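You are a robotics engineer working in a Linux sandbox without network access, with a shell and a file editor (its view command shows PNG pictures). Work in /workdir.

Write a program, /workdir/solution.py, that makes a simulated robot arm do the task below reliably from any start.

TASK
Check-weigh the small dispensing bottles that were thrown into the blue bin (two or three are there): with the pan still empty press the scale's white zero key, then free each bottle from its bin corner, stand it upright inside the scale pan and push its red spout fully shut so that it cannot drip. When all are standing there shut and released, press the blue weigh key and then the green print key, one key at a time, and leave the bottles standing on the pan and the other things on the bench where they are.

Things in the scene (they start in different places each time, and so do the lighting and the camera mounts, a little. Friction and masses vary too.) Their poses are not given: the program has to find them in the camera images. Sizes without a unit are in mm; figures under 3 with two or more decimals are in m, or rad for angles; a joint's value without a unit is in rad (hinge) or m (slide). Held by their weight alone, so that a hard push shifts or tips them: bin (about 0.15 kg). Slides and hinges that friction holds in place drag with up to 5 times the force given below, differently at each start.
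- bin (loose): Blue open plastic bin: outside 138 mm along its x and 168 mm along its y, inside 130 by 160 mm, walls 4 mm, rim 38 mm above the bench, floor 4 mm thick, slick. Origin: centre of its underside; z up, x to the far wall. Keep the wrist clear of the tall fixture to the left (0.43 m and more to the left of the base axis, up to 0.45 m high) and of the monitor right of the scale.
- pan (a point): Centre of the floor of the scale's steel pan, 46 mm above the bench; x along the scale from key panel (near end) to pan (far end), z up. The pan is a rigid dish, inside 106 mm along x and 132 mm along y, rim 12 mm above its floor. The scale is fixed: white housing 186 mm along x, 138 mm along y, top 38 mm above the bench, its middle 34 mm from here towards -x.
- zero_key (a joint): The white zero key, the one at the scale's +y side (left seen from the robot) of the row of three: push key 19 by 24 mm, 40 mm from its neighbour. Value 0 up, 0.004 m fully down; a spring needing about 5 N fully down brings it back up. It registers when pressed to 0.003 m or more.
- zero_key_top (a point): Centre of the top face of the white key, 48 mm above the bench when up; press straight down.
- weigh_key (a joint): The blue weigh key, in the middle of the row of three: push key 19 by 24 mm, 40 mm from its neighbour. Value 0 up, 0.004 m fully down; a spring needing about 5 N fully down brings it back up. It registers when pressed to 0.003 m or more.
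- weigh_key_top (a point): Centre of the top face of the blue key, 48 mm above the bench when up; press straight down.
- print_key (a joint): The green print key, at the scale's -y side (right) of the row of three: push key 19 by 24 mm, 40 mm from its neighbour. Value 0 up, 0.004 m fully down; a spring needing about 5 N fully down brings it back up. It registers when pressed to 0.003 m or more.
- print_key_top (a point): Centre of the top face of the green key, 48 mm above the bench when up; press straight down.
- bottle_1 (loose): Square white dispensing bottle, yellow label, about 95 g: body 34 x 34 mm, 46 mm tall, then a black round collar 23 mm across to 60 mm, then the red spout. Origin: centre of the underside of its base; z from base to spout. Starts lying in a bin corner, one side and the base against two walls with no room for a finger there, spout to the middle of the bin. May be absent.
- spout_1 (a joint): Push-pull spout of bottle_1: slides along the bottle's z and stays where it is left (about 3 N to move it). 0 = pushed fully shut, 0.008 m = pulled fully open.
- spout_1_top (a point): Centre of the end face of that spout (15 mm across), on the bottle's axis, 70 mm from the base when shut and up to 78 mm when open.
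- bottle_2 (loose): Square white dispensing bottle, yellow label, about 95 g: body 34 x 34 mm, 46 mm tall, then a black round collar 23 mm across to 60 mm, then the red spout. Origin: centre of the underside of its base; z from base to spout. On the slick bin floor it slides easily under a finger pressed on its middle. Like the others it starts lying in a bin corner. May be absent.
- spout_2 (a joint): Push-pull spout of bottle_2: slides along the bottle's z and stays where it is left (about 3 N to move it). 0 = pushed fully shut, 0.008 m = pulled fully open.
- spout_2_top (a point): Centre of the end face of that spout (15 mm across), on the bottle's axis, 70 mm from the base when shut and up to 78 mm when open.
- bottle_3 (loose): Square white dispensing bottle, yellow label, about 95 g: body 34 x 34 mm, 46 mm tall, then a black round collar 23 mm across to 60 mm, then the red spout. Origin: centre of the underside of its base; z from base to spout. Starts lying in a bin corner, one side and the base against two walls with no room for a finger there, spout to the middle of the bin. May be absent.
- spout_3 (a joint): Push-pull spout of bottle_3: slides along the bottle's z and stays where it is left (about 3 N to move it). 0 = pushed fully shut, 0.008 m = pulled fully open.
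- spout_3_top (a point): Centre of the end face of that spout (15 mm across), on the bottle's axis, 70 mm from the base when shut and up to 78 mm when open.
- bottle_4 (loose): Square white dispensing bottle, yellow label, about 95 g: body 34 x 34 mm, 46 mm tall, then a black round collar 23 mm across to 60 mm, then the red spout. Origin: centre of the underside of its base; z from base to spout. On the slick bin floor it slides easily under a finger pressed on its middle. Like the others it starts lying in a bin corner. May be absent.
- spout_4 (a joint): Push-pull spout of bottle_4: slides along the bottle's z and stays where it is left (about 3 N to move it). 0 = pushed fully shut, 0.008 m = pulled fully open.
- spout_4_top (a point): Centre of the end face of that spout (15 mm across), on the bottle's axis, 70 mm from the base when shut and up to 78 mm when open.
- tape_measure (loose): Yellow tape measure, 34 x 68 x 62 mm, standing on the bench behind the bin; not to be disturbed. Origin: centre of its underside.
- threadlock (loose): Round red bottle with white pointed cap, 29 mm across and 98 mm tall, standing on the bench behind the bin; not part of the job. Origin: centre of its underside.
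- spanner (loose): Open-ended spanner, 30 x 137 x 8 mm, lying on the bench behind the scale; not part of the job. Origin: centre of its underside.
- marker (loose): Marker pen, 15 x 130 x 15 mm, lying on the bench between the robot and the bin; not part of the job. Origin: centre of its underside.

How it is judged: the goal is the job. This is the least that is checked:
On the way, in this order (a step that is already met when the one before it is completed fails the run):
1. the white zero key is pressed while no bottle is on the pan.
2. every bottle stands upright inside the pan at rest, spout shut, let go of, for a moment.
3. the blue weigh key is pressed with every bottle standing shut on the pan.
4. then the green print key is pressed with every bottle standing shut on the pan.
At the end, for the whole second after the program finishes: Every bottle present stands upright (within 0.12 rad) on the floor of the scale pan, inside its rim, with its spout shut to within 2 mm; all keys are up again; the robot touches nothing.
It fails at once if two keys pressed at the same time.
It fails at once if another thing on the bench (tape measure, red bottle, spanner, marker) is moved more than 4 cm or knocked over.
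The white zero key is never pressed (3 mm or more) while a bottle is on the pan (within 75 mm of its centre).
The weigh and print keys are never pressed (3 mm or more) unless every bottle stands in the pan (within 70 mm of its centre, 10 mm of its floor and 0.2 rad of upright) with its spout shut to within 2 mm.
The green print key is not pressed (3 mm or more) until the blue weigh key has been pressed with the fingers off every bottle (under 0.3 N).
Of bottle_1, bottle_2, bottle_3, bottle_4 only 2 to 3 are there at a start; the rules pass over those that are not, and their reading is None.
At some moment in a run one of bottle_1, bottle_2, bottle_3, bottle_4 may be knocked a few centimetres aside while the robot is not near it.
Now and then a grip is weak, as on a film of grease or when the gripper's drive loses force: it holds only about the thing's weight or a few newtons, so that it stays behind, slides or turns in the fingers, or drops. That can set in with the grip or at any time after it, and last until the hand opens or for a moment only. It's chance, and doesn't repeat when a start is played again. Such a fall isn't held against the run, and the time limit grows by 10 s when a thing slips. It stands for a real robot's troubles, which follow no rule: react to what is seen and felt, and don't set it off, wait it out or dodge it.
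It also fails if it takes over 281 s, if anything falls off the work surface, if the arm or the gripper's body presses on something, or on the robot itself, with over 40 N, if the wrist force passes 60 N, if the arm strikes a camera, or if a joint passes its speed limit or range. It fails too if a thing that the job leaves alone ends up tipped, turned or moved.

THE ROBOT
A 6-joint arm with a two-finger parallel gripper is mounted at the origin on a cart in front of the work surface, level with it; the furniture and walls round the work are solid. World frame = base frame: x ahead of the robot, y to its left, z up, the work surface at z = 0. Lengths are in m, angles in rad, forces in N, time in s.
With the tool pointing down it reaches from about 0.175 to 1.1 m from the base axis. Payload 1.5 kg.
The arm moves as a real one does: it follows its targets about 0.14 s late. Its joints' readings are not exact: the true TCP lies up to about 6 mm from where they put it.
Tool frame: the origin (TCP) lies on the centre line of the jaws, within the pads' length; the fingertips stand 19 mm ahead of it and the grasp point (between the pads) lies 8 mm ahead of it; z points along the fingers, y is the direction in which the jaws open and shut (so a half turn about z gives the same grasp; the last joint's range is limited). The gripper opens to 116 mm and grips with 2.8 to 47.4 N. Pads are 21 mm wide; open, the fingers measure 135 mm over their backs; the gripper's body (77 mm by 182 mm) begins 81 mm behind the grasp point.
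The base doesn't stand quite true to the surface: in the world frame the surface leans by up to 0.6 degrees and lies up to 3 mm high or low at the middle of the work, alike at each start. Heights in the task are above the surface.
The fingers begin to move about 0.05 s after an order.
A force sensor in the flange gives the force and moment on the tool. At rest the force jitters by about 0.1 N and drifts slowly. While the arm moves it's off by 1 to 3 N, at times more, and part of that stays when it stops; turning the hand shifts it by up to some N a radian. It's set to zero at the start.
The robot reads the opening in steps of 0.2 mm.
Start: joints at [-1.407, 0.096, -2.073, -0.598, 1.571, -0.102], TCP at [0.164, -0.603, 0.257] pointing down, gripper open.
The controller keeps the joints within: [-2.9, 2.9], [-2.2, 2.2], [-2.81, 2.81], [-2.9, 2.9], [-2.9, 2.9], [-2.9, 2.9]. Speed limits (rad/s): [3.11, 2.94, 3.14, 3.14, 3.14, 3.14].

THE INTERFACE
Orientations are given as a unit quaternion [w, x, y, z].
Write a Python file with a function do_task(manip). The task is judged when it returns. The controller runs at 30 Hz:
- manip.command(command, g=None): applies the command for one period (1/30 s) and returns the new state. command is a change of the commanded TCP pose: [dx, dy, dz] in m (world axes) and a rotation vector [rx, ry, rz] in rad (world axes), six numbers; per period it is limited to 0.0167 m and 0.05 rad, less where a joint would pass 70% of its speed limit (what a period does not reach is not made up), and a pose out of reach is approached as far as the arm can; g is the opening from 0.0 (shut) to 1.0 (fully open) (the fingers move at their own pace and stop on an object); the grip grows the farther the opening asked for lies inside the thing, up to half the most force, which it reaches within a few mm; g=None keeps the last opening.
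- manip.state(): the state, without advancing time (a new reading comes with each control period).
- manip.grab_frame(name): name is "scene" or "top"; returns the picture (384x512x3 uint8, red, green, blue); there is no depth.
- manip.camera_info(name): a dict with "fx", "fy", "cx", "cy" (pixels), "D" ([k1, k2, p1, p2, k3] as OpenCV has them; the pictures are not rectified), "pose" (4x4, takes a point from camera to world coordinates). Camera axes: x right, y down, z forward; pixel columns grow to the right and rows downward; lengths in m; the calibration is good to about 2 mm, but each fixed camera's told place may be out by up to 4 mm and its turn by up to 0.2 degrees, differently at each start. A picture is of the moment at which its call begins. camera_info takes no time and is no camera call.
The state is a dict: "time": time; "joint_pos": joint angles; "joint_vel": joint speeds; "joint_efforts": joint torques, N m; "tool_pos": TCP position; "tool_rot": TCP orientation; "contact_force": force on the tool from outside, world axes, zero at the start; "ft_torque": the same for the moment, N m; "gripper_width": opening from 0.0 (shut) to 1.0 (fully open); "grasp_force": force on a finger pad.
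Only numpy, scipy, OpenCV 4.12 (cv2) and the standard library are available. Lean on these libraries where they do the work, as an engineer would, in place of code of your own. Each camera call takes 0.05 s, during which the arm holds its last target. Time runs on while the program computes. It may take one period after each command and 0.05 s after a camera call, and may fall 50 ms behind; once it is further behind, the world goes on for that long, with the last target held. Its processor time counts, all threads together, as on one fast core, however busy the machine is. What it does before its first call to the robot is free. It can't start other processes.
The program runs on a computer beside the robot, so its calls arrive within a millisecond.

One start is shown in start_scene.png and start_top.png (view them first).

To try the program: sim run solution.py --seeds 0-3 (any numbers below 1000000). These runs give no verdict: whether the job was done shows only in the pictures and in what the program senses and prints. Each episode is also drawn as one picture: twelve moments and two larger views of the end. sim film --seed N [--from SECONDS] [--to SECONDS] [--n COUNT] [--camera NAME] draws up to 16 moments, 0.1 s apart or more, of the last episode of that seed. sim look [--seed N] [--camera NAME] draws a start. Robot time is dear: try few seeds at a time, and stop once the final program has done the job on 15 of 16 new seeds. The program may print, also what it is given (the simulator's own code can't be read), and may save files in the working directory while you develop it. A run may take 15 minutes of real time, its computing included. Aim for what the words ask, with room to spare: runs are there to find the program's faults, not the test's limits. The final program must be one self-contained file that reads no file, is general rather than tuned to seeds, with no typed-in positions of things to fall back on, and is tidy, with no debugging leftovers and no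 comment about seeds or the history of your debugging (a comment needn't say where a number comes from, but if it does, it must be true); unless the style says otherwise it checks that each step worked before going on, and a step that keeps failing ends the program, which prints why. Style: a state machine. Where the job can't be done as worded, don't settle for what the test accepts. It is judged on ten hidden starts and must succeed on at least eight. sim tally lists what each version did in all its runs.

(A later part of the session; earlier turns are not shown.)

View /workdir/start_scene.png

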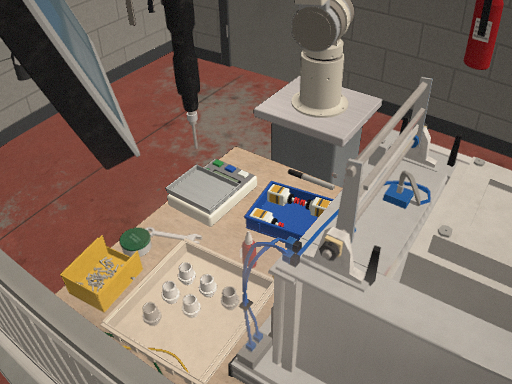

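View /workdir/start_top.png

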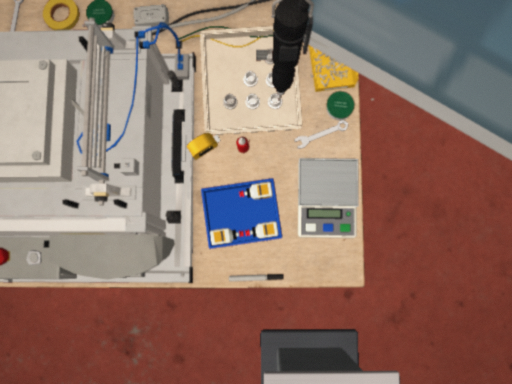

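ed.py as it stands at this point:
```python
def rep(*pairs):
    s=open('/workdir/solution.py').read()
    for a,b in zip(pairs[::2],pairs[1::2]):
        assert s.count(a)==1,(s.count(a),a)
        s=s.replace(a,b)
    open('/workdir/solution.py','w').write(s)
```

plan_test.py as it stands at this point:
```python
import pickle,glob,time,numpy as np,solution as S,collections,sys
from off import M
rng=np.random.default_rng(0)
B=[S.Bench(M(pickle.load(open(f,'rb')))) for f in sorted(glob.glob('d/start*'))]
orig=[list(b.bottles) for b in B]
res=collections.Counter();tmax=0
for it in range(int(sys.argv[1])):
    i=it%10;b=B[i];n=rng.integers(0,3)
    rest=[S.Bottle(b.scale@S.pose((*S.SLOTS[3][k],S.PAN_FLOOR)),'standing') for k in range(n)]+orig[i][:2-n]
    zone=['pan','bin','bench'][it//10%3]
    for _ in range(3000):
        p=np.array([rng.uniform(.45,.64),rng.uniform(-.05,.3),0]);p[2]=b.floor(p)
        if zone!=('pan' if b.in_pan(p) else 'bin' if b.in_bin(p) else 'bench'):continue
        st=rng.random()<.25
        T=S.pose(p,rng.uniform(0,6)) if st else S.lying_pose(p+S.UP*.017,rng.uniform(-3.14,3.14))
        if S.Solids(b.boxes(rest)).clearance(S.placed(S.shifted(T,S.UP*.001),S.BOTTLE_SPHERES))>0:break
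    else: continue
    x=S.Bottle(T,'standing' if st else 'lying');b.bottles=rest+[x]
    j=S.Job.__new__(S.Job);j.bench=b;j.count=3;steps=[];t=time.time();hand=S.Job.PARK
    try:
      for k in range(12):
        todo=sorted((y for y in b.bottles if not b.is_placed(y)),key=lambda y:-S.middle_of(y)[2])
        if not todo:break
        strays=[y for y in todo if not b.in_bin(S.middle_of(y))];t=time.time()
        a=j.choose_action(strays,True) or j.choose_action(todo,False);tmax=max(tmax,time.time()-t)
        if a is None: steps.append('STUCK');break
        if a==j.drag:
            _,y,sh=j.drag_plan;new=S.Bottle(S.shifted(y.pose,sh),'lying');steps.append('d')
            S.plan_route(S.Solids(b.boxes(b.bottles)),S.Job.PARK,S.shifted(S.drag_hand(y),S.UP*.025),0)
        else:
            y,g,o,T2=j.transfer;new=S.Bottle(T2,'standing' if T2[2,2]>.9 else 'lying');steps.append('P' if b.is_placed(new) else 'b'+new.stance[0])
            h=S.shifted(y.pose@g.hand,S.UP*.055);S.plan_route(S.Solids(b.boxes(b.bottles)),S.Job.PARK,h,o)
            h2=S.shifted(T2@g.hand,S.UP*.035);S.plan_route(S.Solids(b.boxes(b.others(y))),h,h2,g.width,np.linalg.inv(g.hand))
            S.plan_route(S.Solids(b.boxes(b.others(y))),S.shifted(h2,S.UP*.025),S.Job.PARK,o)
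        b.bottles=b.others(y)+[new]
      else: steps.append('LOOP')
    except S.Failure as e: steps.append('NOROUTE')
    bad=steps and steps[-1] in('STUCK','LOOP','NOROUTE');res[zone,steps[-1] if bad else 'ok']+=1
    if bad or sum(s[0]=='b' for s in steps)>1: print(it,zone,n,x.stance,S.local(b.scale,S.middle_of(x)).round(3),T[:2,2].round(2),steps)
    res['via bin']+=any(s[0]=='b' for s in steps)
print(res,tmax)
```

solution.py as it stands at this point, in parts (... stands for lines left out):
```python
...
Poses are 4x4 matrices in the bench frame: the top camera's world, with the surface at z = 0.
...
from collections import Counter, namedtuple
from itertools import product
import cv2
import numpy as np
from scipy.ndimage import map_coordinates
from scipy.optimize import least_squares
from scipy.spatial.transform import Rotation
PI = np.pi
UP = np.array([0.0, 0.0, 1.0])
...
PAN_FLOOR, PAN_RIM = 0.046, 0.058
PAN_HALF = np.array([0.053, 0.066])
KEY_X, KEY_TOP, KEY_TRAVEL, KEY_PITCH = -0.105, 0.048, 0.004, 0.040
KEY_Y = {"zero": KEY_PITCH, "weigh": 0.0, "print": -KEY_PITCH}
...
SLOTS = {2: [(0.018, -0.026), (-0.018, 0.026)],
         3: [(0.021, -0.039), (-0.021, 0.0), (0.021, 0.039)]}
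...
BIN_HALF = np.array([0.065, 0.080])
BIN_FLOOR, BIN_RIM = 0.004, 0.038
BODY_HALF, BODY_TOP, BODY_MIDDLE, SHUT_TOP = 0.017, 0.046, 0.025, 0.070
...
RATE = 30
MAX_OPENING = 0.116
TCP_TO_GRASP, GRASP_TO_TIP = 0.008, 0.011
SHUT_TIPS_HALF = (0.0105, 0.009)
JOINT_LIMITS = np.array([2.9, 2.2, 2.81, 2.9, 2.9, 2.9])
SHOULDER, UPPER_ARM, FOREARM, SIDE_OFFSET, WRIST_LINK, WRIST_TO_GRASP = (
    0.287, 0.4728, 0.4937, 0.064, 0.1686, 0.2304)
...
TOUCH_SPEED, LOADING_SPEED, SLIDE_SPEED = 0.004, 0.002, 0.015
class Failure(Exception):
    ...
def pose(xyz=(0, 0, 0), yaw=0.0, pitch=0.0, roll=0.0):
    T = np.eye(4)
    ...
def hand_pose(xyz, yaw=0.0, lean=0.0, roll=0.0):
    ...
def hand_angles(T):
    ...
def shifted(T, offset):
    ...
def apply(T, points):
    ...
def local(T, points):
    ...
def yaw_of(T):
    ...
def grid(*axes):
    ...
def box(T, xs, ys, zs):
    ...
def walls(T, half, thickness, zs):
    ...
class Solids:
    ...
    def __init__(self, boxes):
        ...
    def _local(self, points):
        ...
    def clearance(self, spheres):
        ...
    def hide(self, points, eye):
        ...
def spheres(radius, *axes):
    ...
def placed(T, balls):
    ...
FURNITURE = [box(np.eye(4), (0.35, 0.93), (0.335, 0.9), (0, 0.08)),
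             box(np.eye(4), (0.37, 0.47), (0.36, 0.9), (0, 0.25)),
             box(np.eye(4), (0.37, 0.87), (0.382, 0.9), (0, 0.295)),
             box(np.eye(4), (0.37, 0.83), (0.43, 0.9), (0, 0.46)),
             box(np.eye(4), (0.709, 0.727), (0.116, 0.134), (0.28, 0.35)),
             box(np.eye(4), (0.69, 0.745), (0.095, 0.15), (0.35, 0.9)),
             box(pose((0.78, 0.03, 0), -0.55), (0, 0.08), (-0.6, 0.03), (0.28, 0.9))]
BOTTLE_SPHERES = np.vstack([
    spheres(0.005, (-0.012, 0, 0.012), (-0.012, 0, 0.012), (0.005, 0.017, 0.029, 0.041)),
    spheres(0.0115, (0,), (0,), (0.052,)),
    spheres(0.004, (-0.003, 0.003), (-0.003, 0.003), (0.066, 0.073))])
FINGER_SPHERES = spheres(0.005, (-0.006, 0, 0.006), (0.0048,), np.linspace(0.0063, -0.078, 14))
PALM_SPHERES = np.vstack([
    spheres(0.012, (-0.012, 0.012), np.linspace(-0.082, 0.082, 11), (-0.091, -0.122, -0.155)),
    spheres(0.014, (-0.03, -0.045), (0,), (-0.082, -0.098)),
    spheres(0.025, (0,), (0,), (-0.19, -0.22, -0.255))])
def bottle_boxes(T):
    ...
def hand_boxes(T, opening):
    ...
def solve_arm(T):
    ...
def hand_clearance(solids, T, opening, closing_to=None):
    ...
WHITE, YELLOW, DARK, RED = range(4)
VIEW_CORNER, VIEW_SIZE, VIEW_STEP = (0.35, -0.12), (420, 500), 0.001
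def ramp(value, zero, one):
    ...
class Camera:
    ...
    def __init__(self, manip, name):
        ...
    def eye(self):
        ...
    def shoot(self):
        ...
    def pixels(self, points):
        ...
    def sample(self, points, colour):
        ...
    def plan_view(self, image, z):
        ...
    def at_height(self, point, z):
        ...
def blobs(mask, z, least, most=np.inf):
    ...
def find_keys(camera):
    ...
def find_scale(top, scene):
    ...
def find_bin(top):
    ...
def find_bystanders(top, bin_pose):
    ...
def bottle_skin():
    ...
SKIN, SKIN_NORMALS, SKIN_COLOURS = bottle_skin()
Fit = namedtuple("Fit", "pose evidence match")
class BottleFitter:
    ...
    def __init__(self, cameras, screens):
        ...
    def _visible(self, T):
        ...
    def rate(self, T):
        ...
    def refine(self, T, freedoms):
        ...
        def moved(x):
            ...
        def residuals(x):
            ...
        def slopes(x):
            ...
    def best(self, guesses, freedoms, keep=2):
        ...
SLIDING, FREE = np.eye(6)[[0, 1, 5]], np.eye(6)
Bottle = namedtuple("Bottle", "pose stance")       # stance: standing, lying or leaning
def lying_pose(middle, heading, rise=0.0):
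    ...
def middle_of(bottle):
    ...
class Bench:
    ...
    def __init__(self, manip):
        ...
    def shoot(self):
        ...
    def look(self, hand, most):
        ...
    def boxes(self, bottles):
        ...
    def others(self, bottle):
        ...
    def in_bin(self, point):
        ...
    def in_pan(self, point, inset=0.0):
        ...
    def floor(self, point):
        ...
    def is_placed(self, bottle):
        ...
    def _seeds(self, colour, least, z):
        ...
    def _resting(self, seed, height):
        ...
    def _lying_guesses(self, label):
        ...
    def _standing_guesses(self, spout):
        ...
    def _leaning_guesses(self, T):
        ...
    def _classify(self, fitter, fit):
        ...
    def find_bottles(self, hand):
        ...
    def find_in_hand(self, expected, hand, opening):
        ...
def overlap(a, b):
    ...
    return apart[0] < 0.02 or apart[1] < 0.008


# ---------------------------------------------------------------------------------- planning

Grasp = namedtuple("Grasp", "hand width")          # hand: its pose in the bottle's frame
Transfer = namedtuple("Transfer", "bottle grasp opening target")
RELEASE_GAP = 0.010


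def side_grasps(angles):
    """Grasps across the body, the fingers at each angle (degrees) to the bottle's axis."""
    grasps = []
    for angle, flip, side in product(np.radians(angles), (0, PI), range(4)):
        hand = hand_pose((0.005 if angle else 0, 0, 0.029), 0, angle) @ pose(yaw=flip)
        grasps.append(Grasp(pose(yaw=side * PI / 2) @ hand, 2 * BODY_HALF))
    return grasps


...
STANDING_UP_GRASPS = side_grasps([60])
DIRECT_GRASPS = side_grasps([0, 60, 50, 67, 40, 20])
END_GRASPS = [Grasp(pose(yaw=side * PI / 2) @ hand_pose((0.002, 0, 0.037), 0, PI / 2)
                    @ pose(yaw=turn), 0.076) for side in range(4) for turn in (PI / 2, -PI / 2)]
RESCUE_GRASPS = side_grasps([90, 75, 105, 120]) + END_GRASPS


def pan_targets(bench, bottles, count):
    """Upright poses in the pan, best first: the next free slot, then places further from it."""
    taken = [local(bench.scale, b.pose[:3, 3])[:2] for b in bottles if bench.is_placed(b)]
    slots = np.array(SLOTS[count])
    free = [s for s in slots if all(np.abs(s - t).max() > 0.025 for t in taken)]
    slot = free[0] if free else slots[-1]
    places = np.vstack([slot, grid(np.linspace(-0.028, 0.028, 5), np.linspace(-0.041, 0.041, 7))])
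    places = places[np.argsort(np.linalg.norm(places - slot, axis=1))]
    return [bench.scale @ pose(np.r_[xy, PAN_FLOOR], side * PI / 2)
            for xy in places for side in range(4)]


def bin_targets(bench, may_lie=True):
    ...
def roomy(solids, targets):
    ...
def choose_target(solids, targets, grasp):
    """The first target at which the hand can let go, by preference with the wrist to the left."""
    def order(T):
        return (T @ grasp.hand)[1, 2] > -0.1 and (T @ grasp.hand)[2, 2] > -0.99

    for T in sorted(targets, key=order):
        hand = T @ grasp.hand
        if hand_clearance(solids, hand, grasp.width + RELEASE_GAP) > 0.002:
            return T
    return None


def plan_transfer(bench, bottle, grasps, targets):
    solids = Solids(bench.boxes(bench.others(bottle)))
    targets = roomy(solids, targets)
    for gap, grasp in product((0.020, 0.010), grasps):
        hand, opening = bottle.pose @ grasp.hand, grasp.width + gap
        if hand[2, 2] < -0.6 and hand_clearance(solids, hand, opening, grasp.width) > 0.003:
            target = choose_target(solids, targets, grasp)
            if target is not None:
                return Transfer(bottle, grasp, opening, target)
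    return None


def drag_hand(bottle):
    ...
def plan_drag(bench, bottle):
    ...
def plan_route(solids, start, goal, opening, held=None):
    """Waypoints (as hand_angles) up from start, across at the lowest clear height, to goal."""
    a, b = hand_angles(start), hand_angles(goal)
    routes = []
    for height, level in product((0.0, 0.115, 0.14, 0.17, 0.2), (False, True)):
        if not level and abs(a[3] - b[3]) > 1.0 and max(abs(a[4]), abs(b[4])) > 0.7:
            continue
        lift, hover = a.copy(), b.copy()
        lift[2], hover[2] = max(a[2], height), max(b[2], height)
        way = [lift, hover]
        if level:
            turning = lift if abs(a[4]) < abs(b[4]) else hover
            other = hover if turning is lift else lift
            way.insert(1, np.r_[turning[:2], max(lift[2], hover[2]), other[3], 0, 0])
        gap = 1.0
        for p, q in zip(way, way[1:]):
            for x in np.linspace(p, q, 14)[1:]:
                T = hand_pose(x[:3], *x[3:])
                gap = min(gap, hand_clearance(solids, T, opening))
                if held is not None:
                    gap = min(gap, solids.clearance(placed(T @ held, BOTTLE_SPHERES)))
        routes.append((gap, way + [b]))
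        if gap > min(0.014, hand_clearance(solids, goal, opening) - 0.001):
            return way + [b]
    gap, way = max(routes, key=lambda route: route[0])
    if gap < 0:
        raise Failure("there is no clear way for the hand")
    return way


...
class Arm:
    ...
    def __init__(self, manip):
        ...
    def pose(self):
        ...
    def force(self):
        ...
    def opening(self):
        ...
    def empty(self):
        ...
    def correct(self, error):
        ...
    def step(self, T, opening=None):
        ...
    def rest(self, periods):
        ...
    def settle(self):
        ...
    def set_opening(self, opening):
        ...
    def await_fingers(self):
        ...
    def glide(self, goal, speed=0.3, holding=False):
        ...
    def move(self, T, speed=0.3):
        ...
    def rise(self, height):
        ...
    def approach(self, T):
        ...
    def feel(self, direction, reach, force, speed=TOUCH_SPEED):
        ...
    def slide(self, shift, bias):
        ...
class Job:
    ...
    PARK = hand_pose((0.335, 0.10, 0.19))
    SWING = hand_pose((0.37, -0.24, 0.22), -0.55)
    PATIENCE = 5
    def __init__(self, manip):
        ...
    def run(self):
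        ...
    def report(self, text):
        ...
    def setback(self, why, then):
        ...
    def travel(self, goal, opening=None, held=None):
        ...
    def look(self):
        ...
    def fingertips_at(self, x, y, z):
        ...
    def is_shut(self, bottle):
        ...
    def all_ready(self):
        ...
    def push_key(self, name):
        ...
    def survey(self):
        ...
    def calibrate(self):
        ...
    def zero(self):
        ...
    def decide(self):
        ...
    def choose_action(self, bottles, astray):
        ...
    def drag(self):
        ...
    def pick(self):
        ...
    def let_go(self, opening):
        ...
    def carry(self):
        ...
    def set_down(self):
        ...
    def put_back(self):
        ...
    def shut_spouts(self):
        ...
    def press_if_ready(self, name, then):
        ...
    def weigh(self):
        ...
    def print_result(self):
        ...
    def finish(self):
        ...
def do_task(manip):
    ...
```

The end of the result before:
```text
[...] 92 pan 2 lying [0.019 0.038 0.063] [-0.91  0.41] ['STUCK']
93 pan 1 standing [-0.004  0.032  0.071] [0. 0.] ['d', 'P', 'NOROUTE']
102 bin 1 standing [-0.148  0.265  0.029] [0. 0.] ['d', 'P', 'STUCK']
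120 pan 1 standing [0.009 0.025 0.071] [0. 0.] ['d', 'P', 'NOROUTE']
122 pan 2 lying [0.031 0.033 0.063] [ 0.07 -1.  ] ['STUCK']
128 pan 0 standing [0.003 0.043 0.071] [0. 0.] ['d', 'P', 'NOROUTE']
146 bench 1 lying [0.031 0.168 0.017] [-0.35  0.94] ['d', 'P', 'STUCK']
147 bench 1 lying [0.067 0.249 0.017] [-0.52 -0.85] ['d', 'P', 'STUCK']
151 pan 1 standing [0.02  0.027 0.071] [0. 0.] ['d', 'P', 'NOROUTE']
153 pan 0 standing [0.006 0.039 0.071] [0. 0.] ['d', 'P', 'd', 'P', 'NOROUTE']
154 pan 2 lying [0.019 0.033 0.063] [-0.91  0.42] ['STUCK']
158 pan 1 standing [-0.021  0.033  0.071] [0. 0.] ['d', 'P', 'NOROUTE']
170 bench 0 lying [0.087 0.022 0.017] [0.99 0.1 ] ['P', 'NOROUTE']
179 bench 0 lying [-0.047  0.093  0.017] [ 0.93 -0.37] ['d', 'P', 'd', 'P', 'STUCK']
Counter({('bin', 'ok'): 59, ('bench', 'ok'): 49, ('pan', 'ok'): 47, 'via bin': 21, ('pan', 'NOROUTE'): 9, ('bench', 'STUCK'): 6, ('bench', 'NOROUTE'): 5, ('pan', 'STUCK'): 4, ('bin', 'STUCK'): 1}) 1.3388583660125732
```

```bash
cd /workdir; python3 - <<'E'
s=open('plan_test.py').read()
s=s.replace("steps.append('STUCK');break","""
            y=todo[0];so=S.Solids(b.boxes(b.others(y)));c=[(round(S.hand_clearance(so,y.pose@g.hand,g.width+.01,g.width),4),round(g.width,3),round(np.degrees(np.arccos(-g.hand[2,2])))) for g in S.DIRECT_GRASPS+S.RESCUE_GRASPS if (y.pose@g.hand)[2,2]<-.6]
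            print('   best grasps',np.array(sorted(c)[-3:]).tolist(),S.local(b.bin,S.middle_of(y)));steps.append('STUCK');break""")
s=s.replace("steps.append('NOROUTE')","steps.append('NOROUTE');print('   ',S.hand_angles(h),S.hand_angles(h2),[round(S.hand_clearance(S.Solids(b.boxes(b.others(y))),q,.044),3) for q in (h,h2,S.shifted(h2,S.UP*.025))],e.__traceback__.tb_lineno)")
open('plan_test.py','w').write(s)
E
OMP_NUM_THREADS=1 python3 plan_test.py 180; grep -n plan_route plan_test.py | cut -c1-60
```

```text
    [ 0.4873  0.1528  0.081  -1.6544 -0.5236  0.    ] [ 0.6149 -0.0355  0.11   -1.5027  1.0472 -0.    ] [np.float64(0.035), np.float64(0.008), np.float64(-0.007)] 35
6 pan 0 standing [0.019 0.033 0.071] [0. 0.] ['d', 'P', 'NOROUTE']
   best grasps [[-0.0037, 0.034, 67.0], [-0.0035, 0.034, 75.0], [-0.0031, 0.034, 90.0]] [ 0.1055 -0.1078  0.017 ]
25 bench 1 lying [0.023 0.097 0.017] [-0.96  0.28] ['d', 'P', 'STUCK']
    [ 0.416   0.0882  0.077   0.1454 -0.5236  0.    ] [0.5582 0.0118 0.11   1.561  1.0472 0.    ] [np.float64(0.033), np.float64(-0.0), np.float64(0.004)] 34
26 bench 2 lying [-0.087  0.091  0.017] [-0.99 -0.14] ['d', 'P', 'NOROUTE']
   best grasps [[-0.014, 0.034, 120.0], [-0.0041, 0.076, 90.0], [-0.0041, 0.076, 90.0]] [ 0.089  -0.1523  0.063 ]
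31 pan 2 lying [-0.017  0.035  0.063] [ 1.   -0.07] ['STUCK']
    [ 0.5574  0.1734  0.081  -1.6674 -0.5236  0.    ] [ 0.5961 -0.0367  0.11   -1.6346  1.0472 -0.    ] [np.float64(0.038), np.float64(0.01), np.float64(0.001)] 35
39 pan 0 standing [-0.023 -0.016  0.071] [0. 0.] ['d', 'P', 'd', 'P', 'NOROUTE']
    [ 0.6372 -0.0266  0.077   2.2951 -0.5236  0.    ] [ 0.5662  0.0483  0.11    1.4992  1.0472 -0.    ] [np.float64(-0.043), np.float64(0.021), np.float64(0.028)] 35
50 bench 2 lying [ 0.094 -0.023  0.017] [ 0.66 -0.75] ['P', 'NOROUTE']
    [0.6161 0.159  0.077  0.5449 0.5236 0.    ] [ 0.6083  0.0576  0.11   -1.6444 -1.0472  0.    ] [np.float64(0.039), np.float64(0.021), np.float64(0.028)] 35
51 bench 2 lying [0.018 0.143 0.017] [0.86 0.52] ['P', 'NOROUTE']
   best grasps [[-0.0036, 0.034, 20.0], [0.0008, 0.034, 0.0], [0.0008, 0.034, 0.0]] [0.0934 0.0581 0.025 ]
58 bench 1 standing [0.09  0.227 0.025] [0. 0.] ['d', 'P', 'STUCK']
   best grasps [[-0.0039, 0.034, 0.0], [-0.0039, 0.034, 0.0], [-0.0038, 0.034, 20.0]] [-0.0922  0.0383  0.025 ]
59 bench 0 standing [-0.129  0.257  0.025] [0. 0.] ['d', 'P', 'd', 'P', 'STUCK']
    [ 0.5099  0.1873  0.081  -1.5617 -0.5236 -0.    ] [ 0.5367 -0.0407  0.11    0.01    1.0472 -0.    ] [np.float64(0.038), np.float64(0.001), np.float64(-0.007)] 36
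64 pan 1 standing [0.015 0.037 0.071] [0. 0.] ['d', 'P', 'NOROUTE']
    [0.6599 0.1276 0.077  1.2384 0.5236 0.    ] [ 0.5215  0.0124  0.11   -1.6424 -1.0472  0.    ] [np.float64(0.037), np.float64(0.021), np.float64(0.028)] 35
80 bench 1 lying [0.082 0.141 0.017] [0.33 0.95] ['d', 'P', 'NOROUTE']
   best grasps [[-0.0031, 0.034, 67.0], [-0.0028, 0.034, 105.0], [-0.0016, 0.034, 90.0]] [ 0.1001 -0.2047  0.063 ]
92 pan 2 lying [0.019 0.038 0.063] [-0.91  0.41] ['STUCK']
    [ 0.4875  0.1637  0.081  -1.6114 -0.5236  0.    ] [ 0.5231 -0.0264  0.11   -0.0232  1.0472 -0.    ] [np.float64(0.038), np.float64(0.013), np.float64(-0.007)] 35
93 pan 1 standing [-0.004  0.032  0.071] [0. 0.] ['d', 'P', 'NOROUTE']
   best grasps [[-0.0025, 0.034, 40.0], [-0.0019, 0.034, 20.0], [-0.0019, 0.034, 20.0]] [-0.0417  0.0384  0.029 ]
102 bin 1 standing [-0.148  0.265  0.029] [0. 0.] ['d', 'P', 'STUCK']
    [ 0.5287  0.1881  0.081  -1.6173 -0.5236  0.    ] [ 0.5162 -0.0333  0.11   -0.0716  1.0472 -0.    ] [np.float64(0.039), np.float64(0.012), np.float64(-0.007)] 35
120 pan 1 standing [0.009 0.025 0.071] [0. 0.] ['d', 'P', 'NOROUTE']
   best grasps [[-0.0026, 0.034, 105.0], [-0.0013, 0.034, 90.0], [-0.0013, 0.034, 90.0]] [ 0.1117 -0.2114  0.063 ]
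122 pan 2 lying [0.031 0.033 0.063] [ 0.07 -1.  ] ['STUCK']
    [ 0.5108  0.152   0.081  -1.6324 -0.5236  0.    ] [ 0.5728 -0.0209  0.11   -1.4904  1.0472 -0.    ] [np.float64(0.039), np.float64(0.022), np.float64(0.001)] 35
128 pan 0 standing [0.003 0.043 0.071] [0. 0.] ['d', 'P', 'NOROUTE']
   best grasps [[-0.0011, 0.034, 75.0], [-0.001, 0.034, 90.0], [-0.001, 0.034, 90.0]] [ 0.1033 -0.0112  0.017 ]
146 bench 1 lying [0.031 0.168 0.017] [-0.35  0.94] ['d', 'P', 'STUCK']
   best grasps [[-0.001, 0.034, 105.0], [-0.001, 0.034, 105.0], [-0.0, 0.034, 40.0]] [0.1157 0.0028 0.017 ]
147 bench 1 lying [0.067 0.249 0.017] [-0.52 -0.85] ['d', 'P', 'STUCK']
    [ 0.4832  0.1682  0.081  -1.6806 -0.6981  0.    ] [ 0.5581 -0.0239  0.11   -0.0736  0.8727 -0.    ] [np.float64(0.025), np.float64(-0.019), np.float64(-0.038)] 36
151 pan 1 standing [0.02  0.027 0.071] [0. 0.] ['d', 'P', 'NOROUTE']
    [ 0.4928  0.2546  0.081   1.5257 -0.5236  0.    ] [ 0.5231 -0.0264  0.11   -0.0232  1.0472 -0.    ] [np.float64(0.038), np.float64(0.013), np.float64(-0.007)] 35
153 pan 0 standing [0.006 0.039 0.071] [0. 0.] ['d', 'P', 'd', 'P', 'NOROUTE']
   best grasps [[-0.0043, 0.076, 90.0], [-0.0036, 0.034, 105.0], [-0.0023, 0.034, 90.0]] [ 0.0819 -0.199   0.063 ]
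154 pan 2 lying [0.019 0.033 0.063] [-0.91  0.42] ['STUCK']
    [ 0.5107  0.1567  0.081  -1.6324 -0.5236  0.    ] [ 0.5287 -0.0214  0.11    0.0804  1.0472 -0.    ] [np.float64(0.039), np.float64(0.013), np.float64(-0.005)] 35
158 pan 1 standing [-0.021  0.033  0.071] [0. 0.] ['d', 'P', 'NOROUTE']
    [0.6346 0.0217 0.077  0.1051 0.5236 0.    ] [ 0.5606 -0.0295  0.11   -1.6424 -1.0472  0.    ] [np.float64(-0.007), np.float64(0.039), np.float64(0.064)] 35
170 bench 0 lying [0.087 0.022 0.017] [0.99 0.1 ] ['P', 'NOROUTE']
   best grasps [[-0.0098, 0.034, 90.0], [-0.0056, 0.076, 90.0], [-0.0056, 0.076, 90.0]] [ 0.0011 -0.1202  0.017 ]
179 bench 0 lying [-0.047  0.093  0.017] [ 0.93 -0.37] ['d', 'P', 'd', 'P', 'STUCK']
Counter({('bin', 'ok'): 59, ('bench', 'ok'): 49, ('pan', 'ok'): 47, 'via bin': 21, ('pan', 'NOROUTE'): 9, ('bench', 'STUCK'): 6, ('bench', 'NOROUTE'): 5, ('pan', 'STUCK'): 4, ('bin', 'STUCK'): 1}) 1.2905619144439697
31:            S.plan_route(S.Solids(b.boxes(b.bottles)),S.J
34:            h=S.shifted(y.pose@g.hand,S.UP*.055);S.plan_r
35:            h2=S.shifted(T2@g.hand,S.UP*.035);S.plan_rout
36:            S.plan_route(S.Solids(b.boxes(b.others(y))),S
```

```bash
cd /workdir; python3 - <<'E'
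from ed import rep
s=open('solution.py').read()
a=s.index("def side_grasps(");b=s.index("def pan_targets(")
s=s[:a]+'''def grasps_at(angles, out, along, width=2 * BODY_HALF, turns=(0, PI)):
    """Grasps from all four sides with the fingers at each angle (degrees) to the bottle's axis,
    the grasp point `out` from the axis towards the hand and `along` it from the base."""
    return [Grasp(pose(yaw=side * PI / 2) @ hand_pose((out, 0, along), 0, angle) @ pose(yaw=turn),
                  width)
            for angle, turn, side in product(np.radians(angles), turns, range(4))]


# A lying bottle taken with the hand leaning 30 degrees stands when it leans 60 the other way.
STANDING_UP_GRASPS = grasps_at([60], 0.005, 0.029)
# Grasps that can end with the bottle upright: deep, shallow, and from above by the collar.
DIRECT_GRASPS = (grasps_at([0], 0, 0.029) + grasps_at([60, 50, 67, 40, 20], 0.005, 0.029)
                 + grasps_at([60, 50], 0.013, 0.029) + grasps_at([0], 0, 0.061, 0.023, (0, PI / 4)))
# Grasps for a bottle that has fallen somewhere tight: by the body, the collar, or end to end.
RESCUE_GRASPS = (grasps_at([90, 75, 105, 120], 0.005, 0.027) + grasps_at([90], 0.011, 0.025)
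                 + grasps_at([90], 0.011, 0.012) + grasps_at([90], 0.008, 0.060, 0.023)
                 + grasps_at([90], 0.002, 0.037, 0.076, (PI / 2, -PI / 2)))


def reachable(solids, hand, opening, width, margin):
    """Whether the hand can come straight down to a pose and work its fingers there."""
    return (hand_clearance(solids, hand, opening, width) > margin
            and all(hand_clearance(solids, shifted(hand, UP * height), opening) > margin
                    for height in (0.02, 0.04, 0.06)))


'''+s[b:]
open('solution.py','w').write(s)
rep("""        hand = T @ grasp.hand
        if hand_clearance(solids, hand, grasp.width + RELEASE_GAP) > 0.002:""","""        if reachable(solids, T @ grasp.hand, grasp.width + RELEASE_GAP, grasp.width, 0.002):""",
"hand_clearance(solids, hand, opening, grasp.width) > 0.003","reachable(solids, hand, opening, grasp.width, 0.003)",
"""    for height, level in product((0.0, 0.115, 0.14, 0.17, 0.2), (False, True)):
        if not level and abs(a[3] - b[3]) > 1.0 and max(abs(a[4]), abs(b[4])) > 0.7:
            continue
""","""    for turn, height in product(turns, (0.0, 0.115, 0.14, 0.17, 0.2)):
""",
"""    routes = []
""","""    steep, flat = sorted((a, b), key=lambda end: abs(end[4]))
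    turns = [np.r_[xy, 0, flat[3], 0, 0] for xy in (steep[:2], OPEN_SPACE)]
    if abs(a[3] - b[3]) < 1.0 or abs(flat[4]) < 0.7:
        turns.insert(0, None)
    routes = []
""",
"""        if level:
            turning = lift if abs(a[4]) < abs(b[4]) else hover
            other = hover if turning is lift else lift
            way.insert(1, np.r_[turning[:2], max(lift[2], hover[2]), other[3], 0, 0])
""","""        if turn is not None:
            way.insert(1, turn + np.r_[0, 0, max(lift[2], hover[2]), 0, 0, 0])
""",
'''"""Waypoints (as hand_angles) up from start, across at the lowest clear height, to goal."""''',
'''"""Waypoints (as hand_angles) up from start, across at the lowest clear height, to goal.
    A hand that leans far does its turning about the vertical while it points down."""''',
"RELEASE_GAP = 0.010\n","RELEASE_GAP = 0.010\nOPEN_SPACE = (0.48, 0.13)                          # clear of the furniture for a turning hand\n")
E
OMP_NUM_THREADS=1 python3 plan_test.py 240
```

```text
   best grasps [[-0.0037, 0.034, 67.0], [-0.0037, 0.034, 90.0], [-0.0028, 0.023, 90.0]] [ 0.1055 -0.1078  0.017 ]
25 bench 1 lying [0.023 0.097 0.017] [-0.96  0.28] ['d', 'P', 'STUCK']
    [ 0.5108  0.152   0.081  -1.6324 -0.5236  0.    ] [ 0.5659 -0.0234  0.11   -1.4904  1.0472 -0.    ] [np.float64(0.039), np.float64(0.024), np.float64(0.005)] 35
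128 pan 0 standing [0.003 0.043 0.071] [0. 0.] ['d', 'P', 'NOROUTE']
   best grasps [[-0.0056, 0.076, 90.0], [-0.0045, 0.034, 90.0], [-0.0045, 0.034, 90.0]] [ 0.0011 -0.1202  0.017 ]
179 bench 0 lying [-0.047  0.093  0.017] [ 0.93 -0.37] ['d', 'P', 'd', 'P', 'STUCK']
   best grasps [[-0.0021, 0.076, 90.0], [0.0021, 0.023, 90.0], [0.0021, 0.023, 90.0]] [0.1117 0.0747 0.017 ]
206 bench 2 lying [0.052 0.252 0.017] [ 0.21 -0.98] ['STUCK']
   best grasps [[-0.0043, 0.076, 90.0], [-0.0043, 0.076, 90.0], [0.0027, 0.023, 90.0]] [ 0.0182 -0.1902  0.063 ]
210 pan 2 lying [0.004 0.036 0.063] [ 0.92 -0.39] ['STUCK']
Counter({('bin', 'ok'): 80, ('pan', 'ok'): 78, ('bench', 'ok'): 77, 'via bin': 40, ('bench', 'STUCK'): 3, ('pan', 'NOROUTE'): 1, ('pan', 'STUCK'): 1}) 1.0079755783081055
```

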